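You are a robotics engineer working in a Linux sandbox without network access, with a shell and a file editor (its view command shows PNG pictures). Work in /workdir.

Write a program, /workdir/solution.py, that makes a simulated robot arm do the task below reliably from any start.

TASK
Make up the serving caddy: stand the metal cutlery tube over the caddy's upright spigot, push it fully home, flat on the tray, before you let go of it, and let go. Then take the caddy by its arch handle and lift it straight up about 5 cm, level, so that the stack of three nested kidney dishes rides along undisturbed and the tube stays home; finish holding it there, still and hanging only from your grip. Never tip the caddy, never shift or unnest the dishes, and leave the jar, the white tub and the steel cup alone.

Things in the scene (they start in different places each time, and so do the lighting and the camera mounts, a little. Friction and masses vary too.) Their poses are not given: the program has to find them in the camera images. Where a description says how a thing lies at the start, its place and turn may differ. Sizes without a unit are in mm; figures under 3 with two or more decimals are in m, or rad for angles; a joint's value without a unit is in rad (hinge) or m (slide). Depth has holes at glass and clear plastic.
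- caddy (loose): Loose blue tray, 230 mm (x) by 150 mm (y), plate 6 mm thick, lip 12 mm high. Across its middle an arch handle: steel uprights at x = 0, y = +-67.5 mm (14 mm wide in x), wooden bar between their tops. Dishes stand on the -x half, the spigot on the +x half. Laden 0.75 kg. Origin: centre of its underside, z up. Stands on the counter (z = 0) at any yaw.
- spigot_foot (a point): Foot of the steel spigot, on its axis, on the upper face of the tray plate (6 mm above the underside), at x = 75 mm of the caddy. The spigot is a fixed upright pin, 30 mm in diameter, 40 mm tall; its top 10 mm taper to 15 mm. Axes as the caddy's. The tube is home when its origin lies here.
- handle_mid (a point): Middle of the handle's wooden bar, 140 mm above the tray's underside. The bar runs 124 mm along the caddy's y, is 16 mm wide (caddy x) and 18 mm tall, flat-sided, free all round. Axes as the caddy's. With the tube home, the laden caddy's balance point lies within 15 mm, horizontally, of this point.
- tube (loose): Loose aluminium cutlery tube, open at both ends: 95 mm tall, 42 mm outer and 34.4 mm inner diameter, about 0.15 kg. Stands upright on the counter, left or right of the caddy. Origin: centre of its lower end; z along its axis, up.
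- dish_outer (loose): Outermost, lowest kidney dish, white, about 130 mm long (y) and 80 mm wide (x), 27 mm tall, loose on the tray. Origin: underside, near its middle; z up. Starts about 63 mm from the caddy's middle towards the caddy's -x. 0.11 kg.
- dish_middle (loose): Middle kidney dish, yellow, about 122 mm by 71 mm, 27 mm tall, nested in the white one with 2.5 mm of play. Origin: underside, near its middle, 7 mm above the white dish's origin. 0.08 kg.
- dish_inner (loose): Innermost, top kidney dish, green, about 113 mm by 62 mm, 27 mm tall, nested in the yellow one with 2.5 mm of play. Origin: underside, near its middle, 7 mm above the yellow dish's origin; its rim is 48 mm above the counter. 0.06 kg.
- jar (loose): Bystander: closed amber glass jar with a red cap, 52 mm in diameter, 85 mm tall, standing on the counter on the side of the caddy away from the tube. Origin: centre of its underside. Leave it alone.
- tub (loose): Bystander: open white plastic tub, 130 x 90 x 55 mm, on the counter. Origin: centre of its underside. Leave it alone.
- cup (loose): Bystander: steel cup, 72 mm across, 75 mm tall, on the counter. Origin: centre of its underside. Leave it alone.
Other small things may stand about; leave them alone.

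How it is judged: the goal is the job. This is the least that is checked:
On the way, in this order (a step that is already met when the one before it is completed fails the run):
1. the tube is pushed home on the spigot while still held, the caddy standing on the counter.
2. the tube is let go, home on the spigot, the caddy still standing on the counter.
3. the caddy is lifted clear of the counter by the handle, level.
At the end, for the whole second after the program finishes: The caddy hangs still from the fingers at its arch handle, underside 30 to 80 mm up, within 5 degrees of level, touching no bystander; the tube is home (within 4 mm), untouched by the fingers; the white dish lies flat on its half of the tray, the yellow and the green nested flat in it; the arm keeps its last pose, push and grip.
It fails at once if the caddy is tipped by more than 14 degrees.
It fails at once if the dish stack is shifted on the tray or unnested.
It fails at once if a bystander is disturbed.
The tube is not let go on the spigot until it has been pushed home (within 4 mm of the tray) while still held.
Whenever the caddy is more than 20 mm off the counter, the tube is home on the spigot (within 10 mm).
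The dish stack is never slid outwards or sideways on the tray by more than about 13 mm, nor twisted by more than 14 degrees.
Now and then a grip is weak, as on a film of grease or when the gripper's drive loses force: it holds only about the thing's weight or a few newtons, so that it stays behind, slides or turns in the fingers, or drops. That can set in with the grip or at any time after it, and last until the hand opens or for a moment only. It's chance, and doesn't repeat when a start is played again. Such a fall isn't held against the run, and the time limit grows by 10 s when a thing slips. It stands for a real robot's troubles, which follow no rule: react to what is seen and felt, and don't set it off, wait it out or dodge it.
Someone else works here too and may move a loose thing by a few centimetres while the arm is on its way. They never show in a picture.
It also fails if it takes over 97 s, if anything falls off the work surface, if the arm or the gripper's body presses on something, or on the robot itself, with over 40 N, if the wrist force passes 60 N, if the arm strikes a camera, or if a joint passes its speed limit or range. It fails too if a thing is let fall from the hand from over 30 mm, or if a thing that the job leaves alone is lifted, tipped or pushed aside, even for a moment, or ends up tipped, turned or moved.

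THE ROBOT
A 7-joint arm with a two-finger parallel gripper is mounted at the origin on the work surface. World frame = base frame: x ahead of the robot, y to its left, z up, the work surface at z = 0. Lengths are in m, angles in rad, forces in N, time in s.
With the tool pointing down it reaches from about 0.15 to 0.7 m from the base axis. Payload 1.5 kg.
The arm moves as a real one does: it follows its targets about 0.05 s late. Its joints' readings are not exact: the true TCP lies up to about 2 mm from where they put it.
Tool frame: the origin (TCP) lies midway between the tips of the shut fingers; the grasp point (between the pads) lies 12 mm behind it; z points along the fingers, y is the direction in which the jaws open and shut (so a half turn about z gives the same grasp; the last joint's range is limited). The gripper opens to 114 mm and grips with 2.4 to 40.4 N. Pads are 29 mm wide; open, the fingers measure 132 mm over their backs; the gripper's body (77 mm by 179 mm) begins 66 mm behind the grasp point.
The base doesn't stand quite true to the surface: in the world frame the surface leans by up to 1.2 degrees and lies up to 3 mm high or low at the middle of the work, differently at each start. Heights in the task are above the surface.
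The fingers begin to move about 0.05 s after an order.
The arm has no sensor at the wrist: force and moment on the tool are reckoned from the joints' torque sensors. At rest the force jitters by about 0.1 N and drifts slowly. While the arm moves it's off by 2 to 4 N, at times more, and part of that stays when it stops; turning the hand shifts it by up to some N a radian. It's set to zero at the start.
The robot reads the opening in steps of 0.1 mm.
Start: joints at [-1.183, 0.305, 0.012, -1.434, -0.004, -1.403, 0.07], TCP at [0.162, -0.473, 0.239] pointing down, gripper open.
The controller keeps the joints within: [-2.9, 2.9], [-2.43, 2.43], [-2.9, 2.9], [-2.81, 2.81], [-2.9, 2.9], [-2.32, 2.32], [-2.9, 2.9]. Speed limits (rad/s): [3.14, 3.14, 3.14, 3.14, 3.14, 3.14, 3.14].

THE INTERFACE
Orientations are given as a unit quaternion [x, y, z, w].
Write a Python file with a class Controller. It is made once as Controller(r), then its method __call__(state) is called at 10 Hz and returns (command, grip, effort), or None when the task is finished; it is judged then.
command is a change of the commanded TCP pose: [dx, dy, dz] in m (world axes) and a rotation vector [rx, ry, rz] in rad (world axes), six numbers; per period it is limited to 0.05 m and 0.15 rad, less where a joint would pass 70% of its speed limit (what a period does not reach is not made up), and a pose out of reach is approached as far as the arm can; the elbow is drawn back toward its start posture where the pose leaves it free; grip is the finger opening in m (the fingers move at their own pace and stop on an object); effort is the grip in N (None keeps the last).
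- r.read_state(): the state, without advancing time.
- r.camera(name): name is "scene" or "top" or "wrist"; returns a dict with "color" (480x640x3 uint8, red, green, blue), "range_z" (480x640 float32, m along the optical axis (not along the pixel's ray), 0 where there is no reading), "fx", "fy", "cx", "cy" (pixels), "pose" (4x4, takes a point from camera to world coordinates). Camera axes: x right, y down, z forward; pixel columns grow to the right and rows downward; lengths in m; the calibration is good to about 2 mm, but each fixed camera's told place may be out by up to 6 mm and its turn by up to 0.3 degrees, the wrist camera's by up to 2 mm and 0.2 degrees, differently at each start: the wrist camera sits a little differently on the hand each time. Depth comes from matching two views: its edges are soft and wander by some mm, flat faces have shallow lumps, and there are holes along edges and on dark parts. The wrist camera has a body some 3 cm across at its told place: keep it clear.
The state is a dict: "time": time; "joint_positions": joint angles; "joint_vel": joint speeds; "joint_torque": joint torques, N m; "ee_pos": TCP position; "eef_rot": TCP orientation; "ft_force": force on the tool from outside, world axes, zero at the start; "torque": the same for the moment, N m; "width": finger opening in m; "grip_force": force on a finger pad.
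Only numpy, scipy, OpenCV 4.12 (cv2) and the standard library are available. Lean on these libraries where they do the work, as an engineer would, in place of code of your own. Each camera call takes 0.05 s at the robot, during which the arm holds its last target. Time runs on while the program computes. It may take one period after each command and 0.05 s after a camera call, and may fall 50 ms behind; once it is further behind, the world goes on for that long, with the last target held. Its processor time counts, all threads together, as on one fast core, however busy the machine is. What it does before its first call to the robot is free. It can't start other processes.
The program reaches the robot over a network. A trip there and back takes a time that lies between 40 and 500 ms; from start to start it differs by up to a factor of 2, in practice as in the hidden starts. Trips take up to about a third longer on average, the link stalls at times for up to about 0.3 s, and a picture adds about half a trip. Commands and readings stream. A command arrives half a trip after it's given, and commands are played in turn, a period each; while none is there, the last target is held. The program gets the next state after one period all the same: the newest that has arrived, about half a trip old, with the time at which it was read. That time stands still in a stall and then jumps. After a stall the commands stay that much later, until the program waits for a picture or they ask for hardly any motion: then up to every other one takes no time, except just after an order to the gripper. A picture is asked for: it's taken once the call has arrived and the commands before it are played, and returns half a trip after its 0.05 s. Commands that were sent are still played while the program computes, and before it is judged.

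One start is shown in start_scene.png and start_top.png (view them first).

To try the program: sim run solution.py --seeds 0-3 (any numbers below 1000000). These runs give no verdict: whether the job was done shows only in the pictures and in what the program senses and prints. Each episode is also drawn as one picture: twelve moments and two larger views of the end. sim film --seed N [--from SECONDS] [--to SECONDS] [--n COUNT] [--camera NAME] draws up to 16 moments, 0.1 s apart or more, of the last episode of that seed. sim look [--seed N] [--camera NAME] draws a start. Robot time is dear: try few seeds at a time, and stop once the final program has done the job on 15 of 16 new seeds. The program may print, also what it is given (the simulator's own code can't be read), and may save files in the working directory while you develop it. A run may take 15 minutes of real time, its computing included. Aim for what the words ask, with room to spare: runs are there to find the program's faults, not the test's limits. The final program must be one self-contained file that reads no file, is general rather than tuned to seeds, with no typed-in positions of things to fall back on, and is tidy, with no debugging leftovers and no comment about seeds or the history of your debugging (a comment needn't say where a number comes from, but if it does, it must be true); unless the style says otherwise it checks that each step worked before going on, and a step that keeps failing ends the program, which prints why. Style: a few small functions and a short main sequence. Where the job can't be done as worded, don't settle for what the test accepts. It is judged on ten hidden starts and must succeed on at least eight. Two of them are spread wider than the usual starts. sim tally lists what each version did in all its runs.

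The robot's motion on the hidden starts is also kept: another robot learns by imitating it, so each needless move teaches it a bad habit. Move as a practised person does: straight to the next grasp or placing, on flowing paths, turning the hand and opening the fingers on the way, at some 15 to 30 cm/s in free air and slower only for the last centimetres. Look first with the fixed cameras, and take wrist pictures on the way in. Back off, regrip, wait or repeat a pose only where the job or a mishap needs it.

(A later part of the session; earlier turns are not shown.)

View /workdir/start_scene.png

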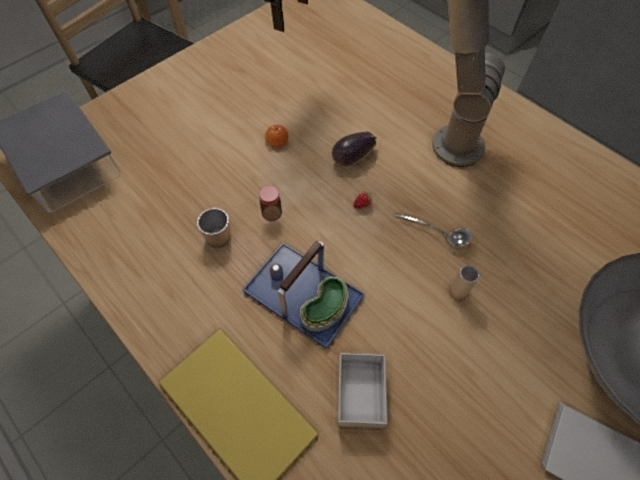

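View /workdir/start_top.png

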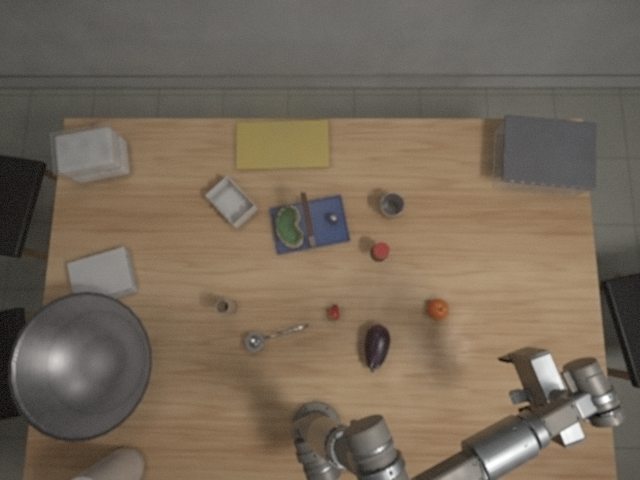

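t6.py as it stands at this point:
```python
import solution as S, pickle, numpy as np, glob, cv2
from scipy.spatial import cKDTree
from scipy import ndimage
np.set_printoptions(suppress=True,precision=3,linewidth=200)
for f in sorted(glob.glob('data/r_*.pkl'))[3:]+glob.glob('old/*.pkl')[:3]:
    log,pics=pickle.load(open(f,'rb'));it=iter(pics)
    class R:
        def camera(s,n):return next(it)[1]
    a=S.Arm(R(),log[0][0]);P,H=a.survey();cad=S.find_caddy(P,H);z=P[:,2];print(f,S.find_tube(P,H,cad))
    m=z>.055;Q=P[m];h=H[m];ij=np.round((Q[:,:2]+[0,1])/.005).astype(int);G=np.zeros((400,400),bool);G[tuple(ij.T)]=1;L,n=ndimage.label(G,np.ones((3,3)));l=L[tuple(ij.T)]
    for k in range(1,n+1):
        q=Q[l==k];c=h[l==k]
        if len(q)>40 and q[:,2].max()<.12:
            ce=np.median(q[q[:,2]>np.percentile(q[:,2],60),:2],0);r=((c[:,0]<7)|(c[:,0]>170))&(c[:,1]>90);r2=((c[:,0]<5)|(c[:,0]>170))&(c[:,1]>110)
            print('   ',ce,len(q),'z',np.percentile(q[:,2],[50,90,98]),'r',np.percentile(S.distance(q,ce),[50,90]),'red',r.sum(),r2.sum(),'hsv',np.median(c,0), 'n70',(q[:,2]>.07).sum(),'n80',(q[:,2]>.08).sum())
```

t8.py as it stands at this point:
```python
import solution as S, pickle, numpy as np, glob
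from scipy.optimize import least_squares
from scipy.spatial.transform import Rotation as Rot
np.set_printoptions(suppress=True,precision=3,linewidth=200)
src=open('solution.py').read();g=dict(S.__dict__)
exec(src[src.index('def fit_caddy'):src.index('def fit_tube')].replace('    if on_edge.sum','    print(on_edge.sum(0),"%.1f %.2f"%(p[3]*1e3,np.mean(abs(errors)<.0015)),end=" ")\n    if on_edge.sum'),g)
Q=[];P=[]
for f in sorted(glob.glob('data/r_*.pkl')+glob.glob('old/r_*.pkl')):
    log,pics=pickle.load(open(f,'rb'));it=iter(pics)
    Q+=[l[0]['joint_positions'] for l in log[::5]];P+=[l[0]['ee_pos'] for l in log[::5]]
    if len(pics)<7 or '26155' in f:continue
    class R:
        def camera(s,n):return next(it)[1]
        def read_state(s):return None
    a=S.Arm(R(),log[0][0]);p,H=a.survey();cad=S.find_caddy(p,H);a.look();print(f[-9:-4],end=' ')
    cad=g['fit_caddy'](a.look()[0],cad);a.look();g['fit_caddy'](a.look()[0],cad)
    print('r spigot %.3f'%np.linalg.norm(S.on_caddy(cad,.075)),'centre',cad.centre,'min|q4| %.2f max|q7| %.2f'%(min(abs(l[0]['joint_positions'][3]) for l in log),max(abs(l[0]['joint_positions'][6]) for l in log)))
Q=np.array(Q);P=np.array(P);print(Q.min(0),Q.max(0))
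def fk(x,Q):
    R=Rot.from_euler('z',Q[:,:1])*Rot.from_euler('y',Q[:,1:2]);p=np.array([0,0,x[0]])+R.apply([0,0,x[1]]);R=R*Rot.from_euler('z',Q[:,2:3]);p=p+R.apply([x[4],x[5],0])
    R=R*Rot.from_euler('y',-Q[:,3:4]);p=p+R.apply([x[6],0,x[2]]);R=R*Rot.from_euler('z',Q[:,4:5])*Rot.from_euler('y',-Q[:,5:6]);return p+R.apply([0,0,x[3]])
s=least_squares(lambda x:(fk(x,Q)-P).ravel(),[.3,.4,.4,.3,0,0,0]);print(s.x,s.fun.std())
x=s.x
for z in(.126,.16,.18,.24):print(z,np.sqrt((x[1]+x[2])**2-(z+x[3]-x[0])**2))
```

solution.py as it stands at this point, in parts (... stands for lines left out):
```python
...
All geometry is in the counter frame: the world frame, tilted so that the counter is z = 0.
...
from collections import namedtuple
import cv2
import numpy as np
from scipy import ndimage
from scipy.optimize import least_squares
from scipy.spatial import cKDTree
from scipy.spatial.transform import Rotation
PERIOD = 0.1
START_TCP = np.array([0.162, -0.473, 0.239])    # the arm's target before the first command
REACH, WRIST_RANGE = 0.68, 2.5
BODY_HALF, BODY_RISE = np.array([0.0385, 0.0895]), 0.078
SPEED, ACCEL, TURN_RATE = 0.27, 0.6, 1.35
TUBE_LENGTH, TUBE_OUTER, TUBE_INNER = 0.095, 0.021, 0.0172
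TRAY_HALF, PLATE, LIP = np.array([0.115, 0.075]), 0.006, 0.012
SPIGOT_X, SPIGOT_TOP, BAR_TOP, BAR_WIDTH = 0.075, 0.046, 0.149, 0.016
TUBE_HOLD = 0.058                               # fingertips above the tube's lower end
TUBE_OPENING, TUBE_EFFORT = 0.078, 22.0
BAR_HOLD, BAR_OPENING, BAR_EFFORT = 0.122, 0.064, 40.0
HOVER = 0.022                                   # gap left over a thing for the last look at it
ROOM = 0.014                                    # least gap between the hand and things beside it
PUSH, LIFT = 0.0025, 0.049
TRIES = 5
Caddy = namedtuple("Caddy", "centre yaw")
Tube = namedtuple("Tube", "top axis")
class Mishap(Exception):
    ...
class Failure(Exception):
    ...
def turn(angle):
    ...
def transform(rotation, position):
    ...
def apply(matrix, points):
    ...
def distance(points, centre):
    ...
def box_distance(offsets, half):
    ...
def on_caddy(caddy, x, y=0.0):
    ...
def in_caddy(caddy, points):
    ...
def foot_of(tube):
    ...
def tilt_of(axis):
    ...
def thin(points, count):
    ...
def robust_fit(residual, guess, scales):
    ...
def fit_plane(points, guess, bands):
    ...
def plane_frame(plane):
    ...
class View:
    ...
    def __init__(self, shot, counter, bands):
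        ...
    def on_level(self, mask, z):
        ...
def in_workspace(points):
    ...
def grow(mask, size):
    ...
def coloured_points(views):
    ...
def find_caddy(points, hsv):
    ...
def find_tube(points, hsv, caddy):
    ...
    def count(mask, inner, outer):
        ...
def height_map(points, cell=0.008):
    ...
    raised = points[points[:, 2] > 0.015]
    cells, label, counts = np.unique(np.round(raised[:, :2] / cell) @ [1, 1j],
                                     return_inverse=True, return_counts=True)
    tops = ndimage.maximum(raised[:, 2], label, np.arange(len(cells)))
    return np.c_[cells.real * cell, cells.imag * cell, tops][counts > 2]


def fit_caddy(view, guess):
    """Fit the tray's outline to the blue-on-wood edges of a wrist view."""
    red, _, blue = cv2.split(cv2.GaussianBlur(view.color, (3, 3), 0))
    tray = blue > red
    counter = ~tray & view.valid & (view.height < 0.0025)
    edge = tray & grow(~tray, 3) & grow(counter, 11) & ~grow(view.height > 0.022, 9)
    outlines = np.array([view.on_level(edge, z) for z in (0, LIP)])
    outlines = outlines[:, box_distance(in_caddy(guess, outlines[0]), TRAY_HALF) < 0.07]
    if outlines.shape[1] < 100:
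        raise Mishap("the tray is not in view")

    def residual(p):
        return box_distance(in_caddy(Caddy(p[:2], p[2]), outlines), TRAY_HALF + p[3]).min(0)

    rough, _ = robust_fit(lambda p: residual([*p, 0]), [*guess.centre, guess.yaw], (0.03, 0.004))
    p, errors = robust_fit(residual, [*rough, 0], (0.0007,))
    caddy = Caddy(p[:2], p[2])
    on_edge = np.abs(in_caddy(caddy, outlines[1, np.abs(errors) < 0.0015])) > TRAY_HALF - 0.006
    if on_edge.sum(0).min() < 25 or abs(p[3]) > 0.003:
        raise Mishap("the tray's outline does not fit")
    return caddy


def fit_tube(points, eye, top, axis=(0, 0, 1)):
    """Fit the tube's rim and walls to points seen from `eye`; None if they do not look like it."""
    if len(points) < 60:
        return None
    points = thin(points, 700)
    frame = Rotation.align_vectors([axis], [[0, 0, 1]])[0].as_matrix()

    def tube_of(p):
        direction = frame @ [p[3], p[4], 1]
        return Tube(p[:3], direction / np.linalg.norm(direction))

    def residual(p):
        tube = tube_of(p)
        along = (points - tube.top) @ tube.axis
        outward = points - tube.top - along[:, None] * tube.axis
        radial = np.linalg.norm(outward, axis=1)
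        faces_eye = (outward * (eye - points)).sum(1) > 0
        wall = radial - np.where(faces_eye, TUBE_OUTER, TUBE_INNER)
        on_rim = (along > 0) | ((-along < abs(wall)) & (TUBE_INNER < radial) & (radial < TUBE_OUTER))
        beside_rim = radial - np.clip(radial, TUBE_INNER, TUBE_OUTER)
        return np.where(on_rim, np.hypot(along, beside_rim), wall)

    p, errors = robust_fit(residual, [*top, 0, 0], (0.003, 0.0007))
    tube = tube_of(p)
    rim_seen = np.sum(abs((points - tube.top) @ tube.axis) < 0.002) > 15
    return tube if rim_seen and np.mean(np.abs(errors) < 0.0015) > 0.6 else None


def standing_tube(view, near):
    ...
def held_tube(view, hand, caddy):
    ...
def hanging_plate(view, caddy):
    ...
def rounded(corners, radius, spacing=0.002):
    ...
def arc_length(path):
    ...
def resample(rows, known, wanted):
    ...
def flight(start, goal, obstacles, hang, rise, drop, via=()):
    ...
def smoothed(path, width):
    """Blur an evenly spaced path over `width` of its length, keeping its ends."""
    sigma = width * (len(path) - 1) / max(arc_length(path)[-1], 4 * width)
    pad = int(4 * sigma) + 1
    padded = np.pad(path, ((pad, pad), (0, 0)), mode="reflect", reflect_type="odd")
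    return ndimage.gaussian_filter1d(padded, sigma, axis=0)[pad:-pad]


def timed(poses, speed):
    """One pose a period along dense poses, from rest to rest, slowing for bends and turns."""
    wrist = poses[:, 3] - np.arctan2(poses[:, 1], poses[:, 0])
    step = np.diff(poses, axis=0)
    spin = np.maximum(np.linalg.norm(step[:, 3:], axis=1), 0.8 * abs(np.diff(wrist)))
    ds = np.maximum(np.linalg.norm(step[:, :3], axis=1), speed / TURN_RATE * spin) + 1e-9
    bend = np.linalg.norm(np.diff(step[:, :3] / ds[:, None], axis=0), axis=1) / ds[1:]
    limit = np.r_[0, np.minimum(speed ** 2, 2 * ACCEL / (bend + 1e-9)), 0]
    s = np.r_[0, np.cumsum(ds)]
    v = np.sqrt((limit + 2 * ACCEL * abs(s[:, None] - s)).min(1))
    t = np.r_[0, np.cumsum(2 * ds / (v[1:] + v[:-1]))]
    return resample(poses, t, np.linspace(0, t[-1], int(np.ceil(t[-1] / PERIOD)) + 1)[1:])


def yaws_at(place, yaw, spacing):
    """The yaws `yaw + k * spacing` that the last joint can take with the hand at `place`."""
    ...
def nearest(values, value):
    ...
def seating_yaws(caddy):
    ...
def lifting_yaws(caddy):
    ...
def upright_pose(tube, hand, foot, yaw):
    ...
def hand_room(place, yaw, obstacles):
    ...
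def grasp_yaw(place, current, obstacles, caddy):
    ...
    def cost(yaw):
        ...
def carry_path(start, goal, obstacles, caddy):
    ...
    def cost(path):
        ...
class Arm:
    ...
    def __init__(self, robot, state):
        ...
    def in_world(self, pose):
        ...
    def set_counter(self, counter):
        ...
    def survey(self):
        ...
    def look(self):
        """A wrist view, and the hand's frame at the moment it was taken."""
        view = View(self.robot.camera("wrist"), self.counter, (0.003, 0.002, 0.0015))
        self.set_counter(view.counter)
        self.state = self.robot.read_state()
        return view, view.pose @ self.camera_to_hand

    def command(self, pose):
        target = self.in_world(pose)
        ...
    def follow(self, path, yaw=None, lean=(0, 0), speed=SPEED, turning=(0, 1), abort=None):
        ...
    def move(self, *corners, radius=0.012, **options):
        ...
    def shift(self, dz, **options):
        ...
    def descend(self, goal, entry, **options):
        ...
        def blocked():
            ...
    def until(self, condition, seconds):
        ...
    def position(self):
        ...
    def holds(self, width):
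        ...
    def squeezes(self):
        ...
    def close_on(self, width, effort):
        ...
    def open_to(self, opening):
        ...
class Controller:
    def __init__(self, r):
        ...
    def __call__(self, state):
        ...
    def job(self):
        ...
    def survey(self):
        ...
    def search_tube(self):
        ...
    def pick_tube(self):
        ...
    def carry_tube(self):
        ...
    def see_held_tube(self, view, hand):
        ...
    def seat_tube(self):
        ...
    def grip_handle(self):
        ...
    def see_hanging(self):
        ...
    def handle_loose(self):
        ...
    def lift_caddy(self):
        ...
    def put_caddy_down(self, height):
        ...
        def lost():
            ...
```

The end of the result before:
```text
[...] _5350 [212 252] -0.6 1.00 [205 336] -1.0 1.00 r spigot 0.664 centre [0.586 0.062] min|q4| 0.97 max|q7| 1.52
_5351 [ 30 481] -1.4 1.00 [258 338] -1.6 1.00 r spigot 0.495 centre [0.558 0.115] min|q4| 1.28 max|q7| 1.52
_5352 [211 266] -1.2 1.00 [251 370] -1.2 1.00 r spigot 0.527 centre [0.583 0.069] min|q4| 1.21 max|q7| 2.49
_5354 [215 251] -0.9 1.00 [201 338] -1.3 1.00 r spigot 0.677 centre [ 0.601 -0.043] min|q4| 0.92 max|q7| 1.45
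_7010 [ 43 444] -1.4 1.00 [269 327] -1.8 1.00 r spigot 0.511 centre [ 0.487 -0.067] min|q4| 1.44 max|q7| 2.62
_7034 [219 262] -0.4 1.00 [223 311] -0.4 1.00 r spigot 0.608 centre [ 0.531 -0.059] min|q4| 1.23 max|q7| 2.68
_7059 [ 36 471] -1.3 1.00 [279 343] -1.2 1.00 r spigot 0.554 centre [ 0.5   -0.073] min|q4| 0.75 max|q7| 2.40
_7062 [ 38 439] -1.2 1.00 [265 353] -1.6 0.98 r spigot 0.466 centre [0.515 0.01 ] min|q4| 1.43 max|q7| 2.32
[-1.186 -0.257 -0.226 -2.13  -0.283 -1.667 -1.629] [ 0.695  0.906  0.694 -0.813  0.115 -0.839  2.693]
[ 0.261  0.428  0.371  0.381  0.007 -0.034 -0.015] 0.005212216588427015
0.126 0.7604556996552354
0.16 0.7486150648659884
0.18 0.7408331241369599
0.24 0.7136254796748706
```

```bash
cd /workdir; python3 - <<'E'
s=open('solution.py').read()
def rep(a,b,new):
    global s
    i=s.index(a);j=s.index(b,i) if b else len(s);s=s[:i]+new+s[j:]
def sub(a,b):
    global s
    assert a in s,a;s=s.replace(a,b)
rep("def fit_caddy","def fit_tube",'''def tray_outline(view, guess):
    """The blue-on-wood edge pixels near the guess, cast onto the counter and onto the lip's top."""
    red, _, blue = cv2.split(cv2.GaussianBlur(view.color, (3, 3), 0))
    tray = blue > red
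    counter = ~tray & view.valid & (view.height < 0.0025)
    edge = tray & grow(~tray, 3) & grow(counter, 11) & ~grow(view.height > 0.022, 9)
    outline = np.array([view.on_level(edge, z) for z in (0, LIP)])
    return outline[:, box_distance(in_caddy(guess, outline[0]), TRAY_HALF) < 0.07]


def bar_marks(view, guess):
    """A point on the bar's centre line, repeated to weigh as much as an edge; none if hidden."""
    top = view.points[abs(view.points[:, 2] - BAR_TOP) < 0.002, :2]
    top = top[box_distance(in_caddy(guess, top), [0.05, 0.045]) < 0]
    if len(top) < 400:
        return np.empty((0, 2))
    across = in_caddy(guess, top)[:, 0]
    return np.tile(top[abs(across - np.median(across)) < 0.014].mean(0), (60, 1))


def fit_caddy(view, guess):
    """Exact pose from a wrist view. Colour blur makes the tray look smaller: that is fitted too."""
    outline, bar = tray_outline(view, guess), bar_marks(view, guess)
    if outline.shape[1] < 100:
        raise Mishap("the tray is not in view")

    def residual(p):
        caddy = Caddy(p[:2], p[2])
        edges = box_distance(in_caddy(caddy, outline), TRAY_HALF + p[3]).min(0)
        return np.r_[edges, in_caddy(caddy, bar)[:, 0]]

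    rough, _ = robust_fit(lambda p: residual([*p, 0]), [*guess.centre, guess.yaw], (0.03, 0.004))
    p, errors = robust_fit(residual, [*rough, 0], (0.0007,))
    caddy = Caddy(p[:2], p[2])
    fitting = outline[1, abs(errors[:outline.shape[1]]) < 0.0015]
    on_ends, on_sides = (abs(in_caddy(caddy, fitting)) > TRAY_HALF - 0.006).sum(0)
    if on_ends + len(bar) < 25 or on_sides < 60 or abs(p[3]) > 0.004:
        raise Mishap("the tray's outline does not fit")
    return caddy


''')
sub("0.68, 2.5","0.68, 2.35")
rep("def timed","    bend =",'''def timed(poses, speed):
    """One pose a period along dense poses, from rest to rest.

    The pace drops for bends, for turns of the hand or the last joint, and near full stretch.
    """
    step, reach = np.diff(poses, axis=0), distance(poses, np.zeros(2))
    wrist = poses[:, 3] - np.arctan2(poses[:, 1], poses[:, 0])
    spin = np.maximum(np.linalg.norm(step[:, 3:], axis=1), 0.85 * abs(np.diff(wrist)))
    stretch = abs(np.diff(reach)) * np.interp(reach[1:], (0.63, 0.73), (1, 2.5)) * speed / SPEED
    ds = np.max([np.linalg.norm(step[:, :3], axis=1), spin * speed / TURN_RATE, stretch], 0) + 1e-9
''')
sub('''        self.set_counter(view.counter)
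        self.state = self.robot.read_state()
''','''        self.state = self.robot.read_state()
        if distance(self.state["ee_pos"], self.target[:3, 3]) > 0.008:    # a move fell short
            self.target[:2, 3] = self.state["ee_pos"][:2]
        self.set_counter(view.counter)
''')
open('solution.py','w').write(s)
E
cat > t9.py <<'E'
import solution as S, pickle, numpy as np, glob
np.set_printoptions(suppress=True,precision=1,linewidth=200)
bm=S.bar_marks;rng=np.random.default_rng(0)
for f in sorted(glob.glob('data/r_*.pkl')+glob.glob('old/r_*.pkl')):
    log,pics=pickle.load(open(f,'rb'));it=iter(pics)
    if len(pics)<7 or '26155' in f:continue
    T=np.array([l[0]['time'] for l in log]);lag=[]
    for n,c,st in pics[3:]:
        i=np.searchsorted(T,st['time'])-1;lag.append(S.distance(st['ee_pos'],log[i-1][2])*1e3)
    class R:
        def camera(s,n):s.p=next(it);return s.p[1]
        def read_state(s):return s.p[2]
    a=S.Arm(R(),log[0][0]);p,H=a.survey();cad=S.find_caddy(p,H);a.look();print(f[-9:-4],np.array(lag),end=' ')
    for k in range(2):
        v=a.look()[0];S.bar_marks=lambda *a:np.empty((0,2));c0=S.fit_caddy(v,cad);S.bar_marks=bm;c1=S.fit_caddy(v,cad)
        w=max(np.linalg.norm(S.fit_caddy(v,S.Caddy(c1.centre+rng.uniform(-.03,.03,2),c1.yaw+rng.uniform(-.15,.15))).centre-c1.centre) for i in range(3))
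        print('|',len(bm(v,cad)),S.in_caddy(c0,c1.centre)*1e3,'%.1f'%(w*1e3),end=' ');cad=c1
        if k==0:a.look()
    print()
E
python3 t9.py
```

```text
13923 [2.4 2.8 0.8 0.6 1.5 0.4] | 60 [ 0.7 -0. ] 0.0 | 60 [-0.1  0. ] 0.0 
13926 [1.6 2.9 0.5 0.3 0.3 0.3] | 0 [0. 0.] 0.0 | 60 [0.1 0. ] 0.0 
13927 [0.4 2.5 1.  0.6 1.4 0.9] | 60 [0. 0.] 0.0 | 60 [-0.1  0. ] 0.0 
13928 [1.6 3.5 0.6 1.1 1.1 1.6] | 60 [-0. -0.] 0.0 | 60 [-0. -0.] 0.0 
15956 [0.8 1.4 0.5 0.3 0.1 1.2] | 0 [0. 0.] 0.0 | 60 [-0.2 -0. ] 0.0 
16002 [1.7 3.1 0.5 3.6 0.7 0.2] | 0 [0. 0.] 0.0 | 60 [ 0. -0.] 0.0 
16067 [1.1 1.4 3.2 8.4 1.4 1.1 0.1] | 60 [-0. -0.] 0.0 | 60 [0.1 0. ] 0.0 
17013 [0.5 2.  0.8 1.1 1.2 0.8] | 0 [0. 0.] 0.0 | 60 [0.1 0. ] 0.0 
18040 [2.7 1.4 0.2 0.3 0.9 0.2] | 0 [0. 0.] 0.0 | 60 [0.1 0. ] 0.0 
18850 [2.9 5.9 0.2 3.3 1.1 0.4] | 0 [0. 0.] 0.0 | 60 [-0.1  0. ] 0.0 
28070 [ 1.6  0.7  0.3  0.3 24.8 24.6 24.8 24.9] | 60 [-0. -0.] 0.0 | 60 [0.1 0. ] 0.0 
29157 [1.  0.3 0.8 1.1 1.  1.5 0.8] | 0 [0. 0.] 0.0 | 60 [-0.2  0. ] 0.0 
30201 [0.9 1.1 0.8 1.1 2.1 0.1 1.8] | 60 [0.1 0. ] 0.1 | 60 [1. 0.] 0.0 
31249 [1.1 2.9 0.3 3.1 0.8 1.9] | 0 [0. 0.] 0.0 | 60 [ 0. -0.] 0.0 
_5350 [2.  2.6 0.5 1.2 1. ] | 0 [0. 0.] 0.0 | 60 [0.2 0. ] 0.0 
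_5351 [2.8 1.2 0.3 0.5 1.6] | 60 [-0.1  0. ] 0.0 | 60 [-0.1  0. ] 0.0 
_5352 [0.4 0.3 1.1 0.6 1.6] | 0 [0. 0.] 0.0 | 60 [-0.1  0. ] 0.0 
_5354 [1.  4.4 0.6 0.4 0.8] | 0 [0. 0.] 0.0 | 60 [0.2 0. ] 0.0 
_7010 [1.1 1.2 0.6 2.  0.8] | 60 [0.4 0. ] 0.0 | 60 [0. 0.] 0.0 
_7034 [0.9 2.1 0.1 0.3 0.6] | 0 [0. 0.] 0.0 | 60 [0.1 0. ] 0.0 
_7059 [2.7 1.3 1.6 0.8 1.3] | 60 [0.1 0. ] 0.0 | 60 [0.1 0. ] 0.0 
_7062 [2.4 2.8 0.7 0.7] | 60 [ 0.6 -0. ] 0.0 | 60 [-0.1  0. ] 0.0
```

```bash
cd /workdir; sed -i 's/self.target\[:3, 3\]) > 0.008:/self.target[:3, 3]) > 0.013:/' solution.py; mv data/r_* old/
mk(){ (cat solution.py hook.py; echo "FAULT=$2"; cat fault.py) > f_$1.py; }
mk c "('lift_caddy',5,99,'weak')"; mk g "('seat_tube',5,5,'open')"; mk h "('lift_caddy',6,1,'weak')"; mk i "('carry_tube',2,3,'open')"
i=27; for k in c g h i; do echo "== $k"; sim run f_$k.py --seeds $i; i=$((i+1)); done
```

```bash
cd /workdir; cat solution.py; awk 'length>100' solution.py
```

```text
== c
seed 27: ran (20.68 s, 0.23 s of it while the program computed)
  peaks (forces smoothed over 0.04 s; joint_speed as a share of its limit): {'wrist_N': 8.08, 'joint_speed': 0.38}; upsets: ['tube was moved 32 mm at 3.3 s']
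  printed:
    hang 0.0001 0.11 0.0397
    Mishap: the handle slipped in the fingers.
    hang 0.0490 0.37 -0.0008
    hang 0.0500 0.24 -0.0007
    Done: the caddy hangs from its handle with the tube home.
    pick_tube@0.0 carry_tube@6.2 seat_tube@8.7 grip_handle@10.9 lift_caddy@14.4 put_caddy_down@15.1 grip_handle@16.0 lift_caddy@17.6 @19.1 data/r_1660.pkl
seed 27 drawn, picture: /workdir/pics/film_35_27.png
1 run
== g
seed 28: ran (15.77 s, 0.15 s of it while the program computed)
  peaks (forces smoothed over 0.04 s; joint_speed as a share of its limit): {'wrist_N': 25.81, 'joint_speed': 0.39}
  printed:
    Mishap: something is in the way.
    hang 0.0496 0.08 -0.0017
    hang 0.0510 0.28 -0.0015
    Done: the caddy hangs from its handle with the tube home.
    pick_tube@0.0 carry_tube@4.7 seat_tube@6.5 grip_handle@9.2 lift_caddy@12.8 @14.2 data/r_2750.pkl
seed 28 drawn, picture: /workdir/pics/film_36_28.png
1 run
== h
seed 29: ran (36.23 s, 0.62 s of it while the program computed)
  peaks (forces smoothed over 0.04 s; joint_speed as a share of its limit): {'wrist_N': 2.56, 'joint_speed': 0.48}
  printed:
    Mishap: the tube is no longer home.
    Mishap: the tube is no longer home.
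    Mishap: the tube is not seen in the hand.
    Mishap: the tray's outline does not fit.
    Mishap: the tray's outline does not fit.
    Stopped: 5 tries ended in mishaps.
    pick_tube@0.0 carry_tube@4.6 seat_tube@6.8 grip_handle@10.4 search_tube@12.3 pick_tube@14.1 carry_tube@18.1 seat_tube@19.9 grip_handle@23.2 search_tube@25.1 pick_tube@26.9 carry_tube@31.1 @34.2 data/r_3793.pkl
seed 29 drawn, picture: /workdir/pics/film_37_29.png
1 run
== i
seed 30: ran (19.77 s, 0.28 s of it while the program computed)
  peaks (forces smoothed over 0.04 s; joint_speed as a share of its limit): {'wrist_N': 7.77, 'joint_speed': 0.4}
  printed:
    Mishap: the tube slipped out of the fingers.
    hang 0.0489 0.11 -0.0011
    hang 0.0503 0.07 -0.0011
    Done: the caddy hangs from its handle with the tube home.
    pick_tube@0.0 carry_tube@4.8 pick_tube@5.8 carry_tube@8.5 seat_tube@10.6 grip_handle@12.8 lift_caddy@16.4 @17.9 data/r_6278.pkl
seed 30 drawn, picture: /workdir/pics/film_38_30.png
1 run
```

```text
"""Seat the cutlery tube on the caddy's spigot, then lift the caddy by its handle.

All geometry is in the counter frame: the world frame, tilted so that the counter is z = 0.
A hand pose is [x, y, z, yaw, lean_x, lean_y]: the tool points down, is turned by the yaw and
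then leant by a horizontal rotation vector. Steps are generators that yield one command a period.
"""
from collections import namedtuple

import cv2
import numpy as np
from scipy import ndimage
from scipy.optimize import least_squares
from scipy.spatial import cKDTree
from scipy.spatial.transform import Rotation

PERIOD = 0.1
START_TCP = np.array([0.162, -0.473, 0.239])    # the arm's target before the first command
REACH, WRIST_RANGE = 0.68, 2.35
BODY_HALF, BODY_RISE = np.array([0.0385, 0.0895]), 0.078
SPEED, ACCEL, TURN_RATE = 0.27, 0.6, 1.35

TUBE_LENGTH, TUBE_OUTER, TUBE_INNER = 0.095, 0.021, 0.0172
TRAY_HALF, PLATE, LIP = np.array([0.115, 0.075]), 0.006, 0.012
SPIGOT_X, SPIGOT_TOP, BAR_TOP, BAR_WIDTH = 0.075, 0.046, 0.149, 0.016

TUBE_HOLD = 0.058                               # fingertips above the tube's lower end
TUBE_OPENING, TUBE_EFFORT = 0.078, 22.0
BAR_HOLD, BAR_OPENING, BAR_EFFORT = 0.122, 0.064, 40.0
HOVER = 0.022                                   # gap left over a thing for the last look at it
ROOM = 0.014                                    # least gap between the hand and things beside it
PUSH, LIFT = 0.0025, 0.049
TRIES = 5

Caddy = namedtuple("Caddy", "centre yaw")
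Tube = namedtuple("Tube", "top axis")


class Mishap(Exception):
    """A step did not work; it may be tried again."""


class Failure(Exception):
    """The job cannot go on."""


# ---------------------------------------------------------------- geometry

def turn(angle):
    return np.array([[np.cos(angle), -np.sin(angle)], [np.sin(angle), np.cos(angle)]])


def transform(rotation, position):
    matrix = np.eye(4)
    matrix[:3, :3], matrix[:3, 3] = rotation.as_matrix(), position
    return matrix


def apply(matrix, points):
    return points @ matrix[:3, :3].T + matrix[:3, 3]


def distance(points, centre):
    """Horizontal distance."""
    return np.linalg.norm(points[..., :2] - centre[:2], axis=-1)


def box_distance(offsets, half):
    """Signed distance to a centred box."""
    out = np.abs(offsets) - half
    return np.linalg.norm(np.maximum(out, 0), axis=-1) + np.minimum(out.max(-1), 0)


def on_caddy(caddy, x, y=0.0):
    return caddy.centre + turn(caddy.yaw) @ [x, y]


def in_caddy(caddy, points):
    return (points[..., :2] - caddy.centre) @ turn(caddy.yaw)


def foot_of(tube):
    return tube.top - TUBE_LENGTH * tube.axis


def tilt_of(axis):
    return np.degrees(np.arccos(min(axis[2], 1.0)))


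def thin(points, count):
    return points[::len(points) // count + 1]


def robust_fit(residual, guess, scales):
    """Least squares with an ever tighter outlier scale; returns parameters and residuals."""
    for scale in scales:
        fit = least_squares(residual, guess, loss="cauchy", f_scale=scale, x_scale="jac",
                            ftol=1e-4, max_nfev=25)
        guess = fit.x
    return guess, fit.fun


def fit_plane(points, guess, bands):
    """Coefficients of z = a x + b y + c through the commonest level near the guessed plane."""
    rows, z = np.c_[points[:, :2], np.ones(len(points))], points[:, 2]
    counts, edges = np.histogram(z - rows @ guess, 40, (-0.02, 0.02))
    plane = guess + np.array([0, 0, edges[counts.argmax()] + 0.0005])
    for band in bands:
        near = np.abs(rows @ plane - z) < band
        plane = np.linalg.lstsq(rows[near], z[near], rcond=None)[0]
    return plane


def plane_frame(plane):
    return transform(Rotation.from_rotvec([plane[1], -plane[0], 0]), [0, 0, plane[2]])


# ---------------------------------------------------------------- seeing

class View:
    """A picture with its depth as points in the counter frame that the picture itself shows."""

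    def __init__(self, shot, counter, bands):
        self.color, depth = shot["color"], shot["range_z"]
        self.valid = depth > 0
        self.rays = np.ones(depth.shape + (3,), np.float32)
        self.rays[..., 0] = (np.arange(depth.shape[1]) - shot["cx"]) / shot["fx"]
        self.rays[..., 1] = (np.arange(depth.shape[0])[:, None] - shot["cy"]) / shot["fy"]
        seen = self.rays * depth[..., None]
        sample = apply(np.linalg.inv(counter) @ shot["pose"], seen[::7, ::7][self.valid[::7, ::7]])
        sample = sample[in_workspace(sample)]
        self.plane = fit_plane(sample, np.zeros(3), bands)
        self.counter = counter @ plane_frame(self.plane)
        self.pose = np.linalg.inv(self.counter) @ shot["pose"]
        self.xyz = cv2.transform(seen, self.pose[:3])
        self.height = np.where(self.valid, self.xyz[..., 2], 0)
        self.points = self.xyz[::2, ::2][self.valid[::2, ::2]]

    def on_level(self, mask, z):
        """Where the masked pixels' rays meet the level z."""
        rays, origin = self.rays[mask] @ self.pose[:3, :3].T, self.pose[:3, 3]
        return (origin + rays * ((z - origin[2]) / rays[:, 2:]))[:, :2]


def in_workspace(points):
    reach = distance(points, np.zeros(2))
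    return (points[..., 0] > 0) & (reach > 0.13) & (reach < 0.85) & (points[..., 2] > -0.03)


def grow(mask, size):
    return cv2.dilate(mask.astype(np.uint8), np.ones((size, size), np.uint8)) > 0


def coloured_points(views):
    """Workspace points of the fixed views and their HSV colours, without the arm."""
    points, colours = [], []
    for view in views:
        keep = view.valid & ~grow(view.height > 0.19, 9) & in_workspace(view.xyz)
        points.append(view.xyz[keep])
        colours.append(cv2.cvtColor(view.color, cv2.COLOR_RGB2HSV)[keep].astype(int))
    return np.vstack(points), np.vstack(colours)


def find_caddy(points, hsv):
    """Rough pose: the handle over the largest blue patch, with the green dish on its -x side."""
    z = points[:, 2]
    blue = thin(points[(abs(hsv[:, 0] - 111) < 10) & (hsv[:, 1] > 60) & (z < 0.025), :2], 600)
    if len(blue) < 50:
        raise Failure("no blue tray in sight")
    crowd = cKDTree(blue).query_ball_point(blue, 0.12, return_length=True)
    near = distance(points, blue[distance(blue, blue[crowd.argmax()]) < 0.15].mean(0)) < 0.15
    bar = points[near & (abs(z - BAR_TOP + 0.005) < 0.02), :2]
    dish = points[near & (abs(hsv[:, 0] - 65) < 20) & (hsv[:, 1] > 60) & (z > 0.012), :2]
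    if len(bar) < 30 or len(dish) < 30:
        raise Failure("the caddy's handle or dishes are not in sight")
    dx, dy = cv2.fitLine(bar.astype(np.float32), cv2.DIST_L1, 0, 1e-4, 1e-3)[:2, 0]
    yaw = np.arctan2(dx, -dy)
    centre = turn(yaw) @ np.percentile(bar @ turn(yaw), [4, 96], axis=0).mean(0)
    dish_side = in_caddy(Caddy(centre, yaw), np.median(dish, axis=0))[0]
    return Caddy(centre, yaw + np.pi * (dish_side > 0))


def find_tube(points, hsv, caddy):
    """Rough place of the standing tube: tall, slim, free all round and without a red cap."""
    raised = points[:, 2] > 0.05
    xy, z, hsv = points[raised, :2], points[raised, 2], hsv[raised]
    red = ((hsv[:, 0] < 7) | (hsv[:, 0] > 170)) & (hsv[:, 1] > 70)
    tall = (z > 0.073) & (z < 0.11) & (box_distance(in_caddy(caddy, xy), [0.025, 0.09]) > 0)
    edges = np.arange(-0.85, 0.85, 0.004)
    radius = np.hypot(*np.mgrid[-11:12, -11:12]) * 0.004

    def count(mask, inner, outer):
        cells = np.histogram2d(*xy[mask].T, (edges, edges))[0].astype(np.float32)
        return cv2.filter2D(cells, -1, ((inner <= radius) & (radius < outer)).astype(np.float32))

    score = (count(tall, 0, 0.025) - 2 * count(z > 0.055, 0.032, 0.043)
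             - 3 * count(red | (z > 0.115), 0, 0.036))
    if score.max() < 30:
        return None
    best = edges[list(np.unravel_index(score.argmax(), score.shape))] + 0.002
    return xy[(z > 0.06) & (distance(xy, best) < 0.03)].mean(0)


def height_map(points, cell=0.008):
    """The highest point of each occupied cell."""
    raised = points[points[:, 2] > 0.015]
    cells, label, counts = np.unique(np.round(raised[:, :2] / cell) @ [1, 1j],
                                     return_inverse=True, return_counts=True)
    tops = ndimage.maximum(raised[:, 2], label, np.arange(len(cells)))
    return np.c_[cells.real * cell, cells.imag * cell, tops][counts > 2]


def tray_outline(view, guess):
    """The blue-on-wood edge pixels near the guess, cast onto the counter and onto the lip's top."""
    red, _, blue = cv2.split(cv2.GaussianBlur(view.color, (3, 3), 0))
    tray = blue > red
    counter = ~tray & view.valid & (view.height < 0.0025)
    edge = tray & grow(~tray, 3) & grow(counter, 11) & ~grow(view.height > 0.022, 9)
    outline = np.array([view.on_level(edge, z) for z in (0, LIP)])
    return outline[:, box_distance(in_caddy(guess, outline[0]), TRAY_HALF) < 0.07]


def bar_marks(view, guess):
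    """A point on the bar's centre line, repeated to weigh as much as an edge; none if hidden."""
    top = view.points[abs(view.points[:, 2] - BAR_TOP) < 0.002, :2]
    top = top[box_distance(in_caddy(guess, top), [0.05, 0.045]) < 0]
    if len(top) < 400:
        return np.empty((0, 2))
    across = in_caddy(guess, top)[:, 0]
    return np.tile(top[abs(across - np.median(across)) < 0.014].mean(0), (60, 1))


def fit_caddy(view, guess):
    """Exact pose from a wrist view. Colour blur makes the tray look smaller: that is fitted too."""
    outline, bar = tray_outline(view, guess), bar_marks(view, guess)
    if outline.shape[1] < 100:
        raise Mishap("the tray is not in view")

    def residual(p):
        caddy = Caddy(p[:2], p[2])
        edges = box_distance(in_caddy(caddy, outline), TRAY_HALF + p[3]).min(0)
        return np.r_[edges, in_caddy(caddy, bar)[:, 0]]

    rough, _ = robust_fit(lambda p: residual([*p, 0]), [*guess.centre, guess.yaw], (0.03, 0.004))
    p, errors = robust_fit(residual, [*rough, 0], (0.0007,))
    caddy = Caddy(p[:2], p[2])
    fitting = outline[1, abs(errors[:outline.shape[1]]) < 0.0015]
    on_ends, on_sides = (abs(in_caddy(caddy, fitting)) > TRAY_HALF - 0.006).sum(0)
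    if on_ends + len(bar) < 25 or on_sides < 60 or abs(p[3]) > 0.004:
        raise Mishap("the tray's outline does not fit")
    return caddy


def fit_tube(points, eye, top, axis=(0, 0, 1)):
    """Fit the tube's rim and walls to points seen from `eye`; None if they do not look like it."""
    if len(points) < 60:
        return None
    points = thin(points, 700)
    frame = Rotation.align_vectors([axis], [[0, 0, 1]])[0].as_matrix()

    def tube_of(p):
        direction = frame @ [p[3], p[4], 1]
        return Tube(p[:3], direction / np.linalg.norm(direction))

    def residual(p):
        tube = tube_of(p)
        along = (points - tube.top) @ tube.axis
        outward = points - tube.top - along[:, None] * tube.axis
        radial = np.linalg.norm(outward, axis=1)
        faces_eye = (outward * (eye - points)).sum(1) > 0
        wall = radial - np.where(faces_eye, TUBE_OUTER, TUBE_INNER)
        on_rim = (along > 0) | ((-along < abs(wall)) & (TUBE_INNER < radial) & (radial < TUBE_OUTER))
        beside_rim = radial - np.clip(radial, TUBE_INNER, TUBE_OUTER)
        return np.where(on_rim, np.hypot(along, beside_rim), wall)

    p, errors = robust_fit(residual, [*top, 0, 0], (0.003, 0.0007))
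    tube = tube_of(p)
    rim_seen = np.sum(abs((points - tube.top) @ tube.axis) < 0.002) > 15
    return tube if rim_seen and np.mean(np.abs(errors) < 0.0015) > 0.6 else None


def standing_tube(view, near):
    """The tube standing on the counter or the tray within some centimetres of `near`, or None."""
    points = view.points[(distance(view.points, near) < 0.1) & (view.points[:, 2] < 0.11)]
    rim = points[points[:, 2] > TUBE_LENGTH - 0.007]
    spots = near + np.mgrid[-0.066:0.067:0.003, -0.066:0.067:0.003].reshape(2, -1).T
    outer, inner = (cKDTree(rim[:, :2]).query_ball_point(spots, radius, return_length=True)
                    for radius in (0.023, 0.014))
    if (outer - 3 * inner).max() < 20:
        return None
    centre = spots[(outer - 3 * inner).argmax()]
    level = np.percentile(rim[distance(rim, centre) < 0.023, 2], 80)
    wall = points[(distance(points, centre) < 0.026) & (points[:, 2] > SPIGOT_TOP + 0.004)]
    tube = fit_tube(wall, view.pose[:3, 3], [*centre, level])
    return tube if tube and foot_of(tube)[2] > -0.004 and tilt_of(tube.axis) < 7 else None


def held_tube(view, hand, caddy):
    """The tube between the fingers, or None."""
    points = view.points
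    local = apply(np.linalg.inv(hand), points)
    fingers = (abs(local[:, 1]) > 0.016) & (local[:, 2] < 0.003)
    inside = box_distance(local - [0, 0, 0.02], [0.045, 0.026, 0.078]) < 0
    clear = (points[:, 2] > SPIGOT_TOP + 0.004) & (abs(in_caddy(caddy, points)[:, 0]) > 0.014)
    middle = points[inside & clear & (abs(local[:, 1]) < 0.008)]
    points = points[inside & clear & ~fingers]
    if len(middle) < 60:
        return None
    level = np.percentile(middle[:, 2], 88)
    rim = points[abs(points[:, 2] - level) < 0.008, :2]
    top = np.r_[np.percentile(rim, [3, 97], axis=0).mean(0), level]
    for slant in (0, 0.35, -0.35):
        tube = fit_tube(points, view.pose[:3, 3], top, slant * hand[:3, 0] - hand[:3, 2])
        if tube:
            return tube
    return None


def hanging_plate(view, caddy):
    """Height of the caddy's underside and its tilt in degrees, from the bare half of the plate."""
    points = view.points[view.points[:, 2] < LIFT + 0.03]
    points = points[box_distance(in_caddy(caddy, points) - [0.045, 0], [0.055, 0.06]) < 0]
    plane = fit_plane(points, np.array([0, 0, np.median(points[:, 2])]), (0.008, 0.003, 0.0015))
    return plane @ [*caddy.centre, 1] - PLATE, np.degrees(np.hypot(*plane[:2]))


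# ---------------------------------------------------------------- planning

def rounded(corners, radius, spacing=0.002):
    """Evenly spaced points along a polyline whose corners are blended within `radius`."""
    corners = np.array(corners, float)
    corners = corners[np.r_[True, np.linalg.norm(np.diff(corners, axis=0), axis=1) > 1e-6]]
    parts, u = [corners[:1]], np.linspace(0, 1, 24)[:, None]
    for before, corner, after in zip(corners, corners[1:], corners[2:]):
        a, b = ((end - corner) * min(0.5, radius / np.linalg.norm(end - corner))
                for end in (before, after))
        parts.append(corner + (1 - u) ** 2 * a + u ** 2 * b)
    path = np.vstack(parts + [corners[-1:]])
    s = arc_length(path)
    return resample(path, s, np.linspace(0, s[-1], int(s[-1] / spacing) + 20))


def arc_length(path):
    return np.r_[0, np.cumsum(np.linalg.norm(np.diff(path, axis=0), axis=1))]


def resample(rows, known, wanted):
    return np.column_stack([np.interp(wanted, known, column) for column in rows.T])


def flight(start, goal, obstacles, hang, rise, drop, via=()):
    """A path that leaves upward, arrives from above and clears the obstacles in between.

    `hang` is how far below the fingertips must stay free; `rise` and `drop` are the least
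< truncated lines 354-436 >
...hand clear with the least turning."""
    def cost(yaw):
        room = hand_room(place, yaw, obstacles)
        onward = nearest(seating_yaws(caddy), yaw) - yaw
        return np.hypot(yaw - current, onward) - 20 * room - 200 * min(room, ROOM)

    return min(yaws_at(place, current, 0.1), key=cost)


def carry_path(start, goal, obstacles, caddy):
    """The shortest flight to the spigot, straight or round the handle, shunning the dishes."""
    def cost(path):
        over_dishes = box_distance(in_caddy(caddy, path) + [0.05, 0], [0.06, 0.075]).min() < 0
        too_far = distance(path, np.zeros(2)).max() > max(REACH, distance(goal, np.zeros(2)) + 0.005)
        return arc_length(path)[-1] + 0.15 * over_dishes + too_far

    routes = [()] + [(on_caddy(caddy, x, side * y),) for side in (-1, 1)
                     for x, y in ((0.12, 0.11), (0.09, 0.2), (0.02, 0.23))]
    return min((flight(start, goal, obstacles, TUBE_HOLD + 0.01, 0.06, 0.025, via)
                for via in routes), key=cost)


# ---------------------------------------------------------------- the arm

class Arm:
    """Turns hand poses into commands and takes pictures."""

    def __init__(self, robot, state):
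        self.robot, self.state = robot, state
        rotation = Rotation.from_quat(state["eef_rot"])
        heading = rotation.apply([1, 0, 0])
        self.pose = np.r_[START_TCP, np.arctan2(heading[1], heading[0]), 0, 0]
        self.counter = np.eye(4)
        self.target = self.in_world(self.pose)
        self.opening, self.effort = TUBE_OPENING, TUBE_EFFORT
        self.camera_to_hand = (np.linalg.inv(robot.camera("wrist")["pose"])
                               @ transform(rotation, state["ee_pos"]))

    def in_world(self, pose):
        rotation = (Rotation.from_rotvec([pose[4], pose[5], 0])
                    * Rotation.from_euler("xz", [np.pi, pose[3]]))
        return self.counter @ transform(rotation, pose[:3])

    def set_counter(self, counter):
        self.counter = counter
        self.pose[:3] = apply(np.linalg.inv(counter), self.target[:3, 3])

    def survey(self):
        """Points and colours from both fixed cameras."""
        views = [View(self.robot.camera(name), self.counter, (0.015, 0.007, 0.004, 0.004))
                 for name in ("scene", "top")]
        self.set_counter(self.counter @ plane_frame(np.mean([v.plane for v in views], axis=0)))
        return coloured_points(views)

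    def look(self):
        """A wrist view, and the hand's frame at the moment it was taken."""
        view = View(self.robot.camera("wrist"), self.counter, (0.003, 0.002, 0.0015))
        self.state = self.robot.read_state()
        if distance(self.state["ee_pos"], self.target[:3, 3]) > 0.013:    # a move fell short
            self.target[:2, 3] = self.state["ee_pos"][:2]
        self.set_counter(view.counter)
        return view, view.pose @ self.camera_to_hand

    def command(self, pose):
        target = self.in_world(pose)
        spin = Rotation.from_matrix(target[:3, :3] @ self.target[:3, :3].T).as_rotvec()
        change = np.r_[target[:3, 3] - self.target[:3, 3], spin]
        self.pose, self.target = np.array(pose), target
        return change, self.opening, self.effort

    def follow(self, path, yaw=None, lean=(0, 0), speed=SPEED, turning=(0, 1), abort=None):
        """Move along a path, turning the hand over the `turning` share of it.

        Returns False if the `abort` condition cut the move short.
        """
        attitude = np.r_[self.pose[3] if yaw is None else yaw, lean]
        u = np.interp(np.linspace(0, 1, len(path)), turning, (0, 1))[:, None]
        share = (u + u * u * (3 - 2 * u)) / 2
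        for pose in timed(np.c_[path, self.pose[3:] + share * (attitude - self.pose[3:])], speed):
            if abort and abort():
                return False
            yield self.command(pose)
        return True

    def move(self, *corners, radius=0.012, **options):
        return (yield from self.follow(rounded([self.pose[:3], *corners], radius), **options))

    def shift(self, dz, **options):
        return (yield from self.move(self.pose[:3] + [0, 0, dz], lean=self.pose[4:], **options))

    def descend(self, goal, entry, **options):
        """Line up over `goal` above the height `entry`, then go straight down, feeling for a block."""
        free = self.state["ft_force"][2]

        def blocked():
            return self.state["ft_force"][2] - free > 11 and self.position()[2] > goal[2] + 0.008

        corner = np.r_[goal[:2], entry]
        lining_up = np.linalg.norm(corner - self.pose[:3]) + 0.005
        turning = (0, lining_up / (lining_up + abs(entry - goal[2]) + 0.001))
        if not (yield from self.move(corner, goal, turning=turning, abort=blocked, **options)):
            relief = np.clip(self.position()[2] + 0.01 - self.pose[2], 0, 0.03)
            yield self.command(self.pose + [0, 0, relief, 0, 0, 0])
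            raise Mishap("something is in the way")

    def until(self, condition, seconds):
        """Hold still until the condition is met or the time is up; returns whether it was."""
        for _ in range(round(seconds / PERIOD)):
            if condition():
                return True
            yield self.command(self.pose)
        return condition()

    def position(self):
        return apply(np.linalg.inv(self.counter), self.state["ee_pos"])

    def holds(self, width):
        return self.opening == 0 and abs(self.state["width"] - width) < 0.004

    def squeezes(self):
        return self.state["grip_force"] > 0.6 * self.effort

    def close_on(self, width, effort):
        """Grip something of the given width; a feeble grip is opened a little and taken again."""
        for _ in range(3):
            self.opening, self.effort = 0.0, effort
            firm = yield from self.until(self.squeezes, 1.4)
            if firm or not self.holds(width):
                return firm and self.holds(width)
            yield from self.open_to(width + 0.022)
        return False

    def open_to(self, opening):
        self.opening = opening
        if not (yield from self.until(lambda: self.state["width"] > opening - 0.018, 2.5)):
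            raise Failure("the fingers do not open")


# ---------------------------------------------------------------- the job

class Controller:
    def __init__(self, r):
        self.robot, self.arm, self.steps = r, None, None
        self.caddy = self.obstacles = None
        self.tube_place, self.tube_home = None, False

    def __call__(self, state):
        if self.arm is None:
            self.arm, self.steps = Arm(self.robot, state), self.job()
        self.arm.state = state
        try:
            return next(self.steps, None)
        except Failure as reason:
            print(f"Stopped: {reason}.")
            return None

    def job(self):
        self.survey()
        for _ in range(TRIES):
            try:
                if not self.tube_home:
                    yield from self.pick_tube()
                    yield from self.carry_tube()
                    yield from self.seat_tube()
                yield from self.grip_handle()
                yield from self.lift_caddy()
                print("Done: the caddy hangs from its handle with the tube home.")
                return
            except Mishap as mishap:
                print(f"Mishap: {mishap}.")
        raise Failure(f"{TRIES} tries ended in mishaps")

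    def survey(self):
        points, hsv = self.arm.survey()
        self.caddy = find_caddy(points, hsv)
        self.tube_place = find_tube(points, hsv, self.caddy)
        if self.tube_place is None:
            raise Failure("no standing tube in sight")
        self.obstacles = height_map(points[distance(points, self.tube_place) > 0.036])

    def search_tube(self):
        """Draw the hand out of the fixed cameras' way and look for the lost tube."""
        arm = self.arm
        arm.opening = TUBE_OPENING
        aside = np.r_[arm.pose[:2] * 0.27 / np.linalg.norm(arm.pose[:2]), 0.24]
        yield from arm.follow(flight(arm.pose, aside, self.obstacles, 0.01, 0.06, 0))
        self.survey()

    def pick_tube(self):
        arm = self.arm
        if arm.holds(2 * TUBE_OUTER):
            return
        if self.tube_place is None:
            yield from self.search_tube()
        place, self.tube_place = self.tube_place, None
        arm.opening = TUBE_OPENING
        hover = np.r_[place, TUBE_LENGTH + HOVER]
        yaw = grasp_yaw(place, arm.pose[3], self.obstacles, self.caddy)
        yield from arm.follow(flight(arm.pose, hover, self.obstacles, 0.01, 0, 0.04), yaw)
        tube = standing_tube(arm.look()[0], place)
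        if tube is None:
            raise Mishap("the tube is not where it was seen")
        self.tube_place = tube.top[:2]
        if hand_room(self.tube_place, yaw, self.obstacles) < ROOM:
            yaw = grasp_yaw(self.tube_place, yaw, self.obstacles, self.caddy)
        yield from arm.until(lambda: arm.state["width"] > TUBE_OPENING - 0.01, 1.5)
        yield from arm.descend(foot_of(tube) + TUBE_HOLD * tube.axis, tube.top[2] + 0.015,
                               yaw=yaw, speed=0.12)
        if not (yield from arm.close_on(2 * TUBE_OUTER, TUBE_EFFORT)):
            yield from arm.open_to(TUBE_OPENING)
            raise Mishap("no firm grip on the tube")

    def carry_tube(self):
        arm = self.arm
        hover = np.r_[on_caddy(self.caddy, SPIGOT_X), SPIGOT_TOP + HOVER + TUBE_HOLD]
        if distance(arm.pose, hover) < 0.02:
            return
        path = carry_path(arm.pose, hover, self.obstacles, self.caddy)
        yaw = nearest(seating_yaws(self.caddy), arm.pose[3])
        if not (yield from arm.follow(path, yaw, turning=(0.15, 0.85),
                                      abort=lambda: not arm.holds(2 * TUBE_OUTER))):
            if distance(arm.position(), self.tube_place) > 0.05:
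                self.tube_place = None
            raise Mishap("the tube slipped out of the fingers")

    def see_held_tube(self, view, hand):
        tube = held_tube(view, hand, self.caddy)
        if tube is None or not self.arm.holds(2 * TUBE_OUTER):
            raise Mishap("the tube is not seen in the hand")
        return tube

    def seat_tube(self):
        """Measure tube and tray in one picture, push the tube home, check that, and let go."""
        arm, self.tube_place = self.arm, None
        view, hand = arm.look()
        self.caddy = fit_caddy(view, self.caddy)
        tube = self.see_held_tube(view, hand)
        seat = np.r_[on_caddy(self.caddy, SPIGOT_X), PLATE]
        yaw = nearest(seating_yaws(self.caddy), arm.pose[3])
        home, lean = upright_pose(tube, hand, seat, yaw)
        threaded = foot_of(tube)[2] < SPIGOT_TOP - 0.01 and distance(foot_of(tube), seat) < 0.006
        entry = arm.pose[2] if threaded else home[2] + SPIGOT_TOP - PLATE + 0.012
        free = arm.state["ft_force"][2]
        yield from arm.descend(home - [0, 0, PUSH], entry, yaw=yaw, lean=lean, speed=0.055)
        for _ in range(3):
            foot = foot_of(self.see_held_tube(*arm.look()))
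            gap = foot[2] - PLATE
            if gap < 0.0018 and distance(foot, seat) < 0.006:
                yield from arm.open_to(BAR_OPENING)
                self.tube_home = True
                return
            if distance(foot, seat) > 0.006 or gap > 0.012 or arm.state["ft_force"][2] - free > 15:
                break
            yield from arm.shift(-gap, speed=0.03)
        yield from arm.shift(SPIGOT_TOP + 0.01 - foot[2], speed=0.08)
        raise Mishap("the tube did not go home")

    def grip_handle(self):
        arm = self.arm
        if distance(arm.pose, self.caddy.centre) > 0.05:
            z = BAR_TOP + HOVER
            yield from arm.move([*arm.pose[:2], z + 0.008], [*self.caddy.centre, z], radius=0.04,
                                yaw=nearest(lifting_yaws(self.caddy), arm.pose[3]), turning=(0.2, 1))
        view, _ = arm.look()
        self.caddy = fit_caddy(view, self.caddy)
        seat = np.r_[on_caddy(self.caddy, SPIGOT_X), PLATE]
        tube = standing_tube(view, seat[:2])
        if tube is None or distance(foot_of(tube), seat) > 0.008 or foot_of(tube)[2] > PLATE + 0.003:
            self.tube_home = False
            raise Mishap("the tube is no longer home")
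        yield from arm.descend(np.r_[self.caddy.centre, BAR_HOLD], min(arm.pose[2], BAR_TOP + 0.015),
                               yaw=nearest(lifting_yaws(self.caddy), arm.pose[3]), speed=0.1)
        if not (yield from arm.close_on(BAR_WIDTH, BAR_EFFORT)):
            yield from arm.open_to(BAR_OPENING)
            raise Mishap("no firm grip on the handle")

    def see_hanging(self):
        """The caddy's height, its tilt, and how far the handle has slid in the fingers."""
        view, hand = self.arm.look()
        height, tilt = hanging_plate(view, self.caddy)
        return height, tilt, hand[2, 3] - BAR_HOLD - height

    def handle_loose(self):
        return not (self.arm.holds(BAR_WIDTH) and self.arm.squeezes())

    def lift_caddy(self):
        """Lift, and see in two pictures that the caddy hangs level and does not creep."""
        arm = self.arm
        lifted = yield from arm.shift(LIFT, speed=0.07, abort=self.handle_loose)
        height, tilt, slid = self.see_hanging()
        if lifted and tilt < 3 and slid < 0.005:
            yield from arm.until(self.handle_loose, 0.3)
            height, tilt, later = self.see_hanging()
            if tilt < 3 and later - slid < 0.001 and not self.handle_loose():
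                return
        yield from self.put_caddy_down(height)
        raise Mishap("the handle slipped in the fingers")

    def put_caddy_down(self, height):
        """Lower the caddy if it still hangs, and let go; fingers that have lost it stay above it."""
        arm = self.arm

        def lost():
            return not arm.holds(BAR_WIDTH)

        if height > 0.002:
            yield from arm.shift(-height - 0.002, speed=0.045, abort=lost)
            yield from arm.until(lost, 0.3)
        if lost():
            arm.opening = BAR_OPENING
            yield from arm.move([*arm.pose[:2], BAR_TOP + HOVER])
        yield from arm.open_to(BAR_OPENING)
        on_rim = (along > 0) | ((-along < abs(wall)) & (TUBE_INNER < radial) & (radial < TUBE_OUTER))
        too_far = distance(path, np.zeros(2)).max() > max(REACH, distance(goal, np.zeros(2)) + 0.005)
        """Line up over `goal` above the height `entry`, then go straight down, feeling for a block."""
                                yaw=nearest(lifting_yaws(self.caddy), arm.pose[3]), turning=(0.2, 1))
        if tube is None or distance(foot_of(tube), seat) > 0.008 or foot_of(tube)[2] > PLATE + 0.003:
        yield from arm.descend(np.r_[self.caddy.centre, BAR_HOLD], min(arm.pose[2], BAR_TOP + 0.015),
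        """Lower the caddy if it still hangs, and let go; fingers that have lost it stay above it."""
```

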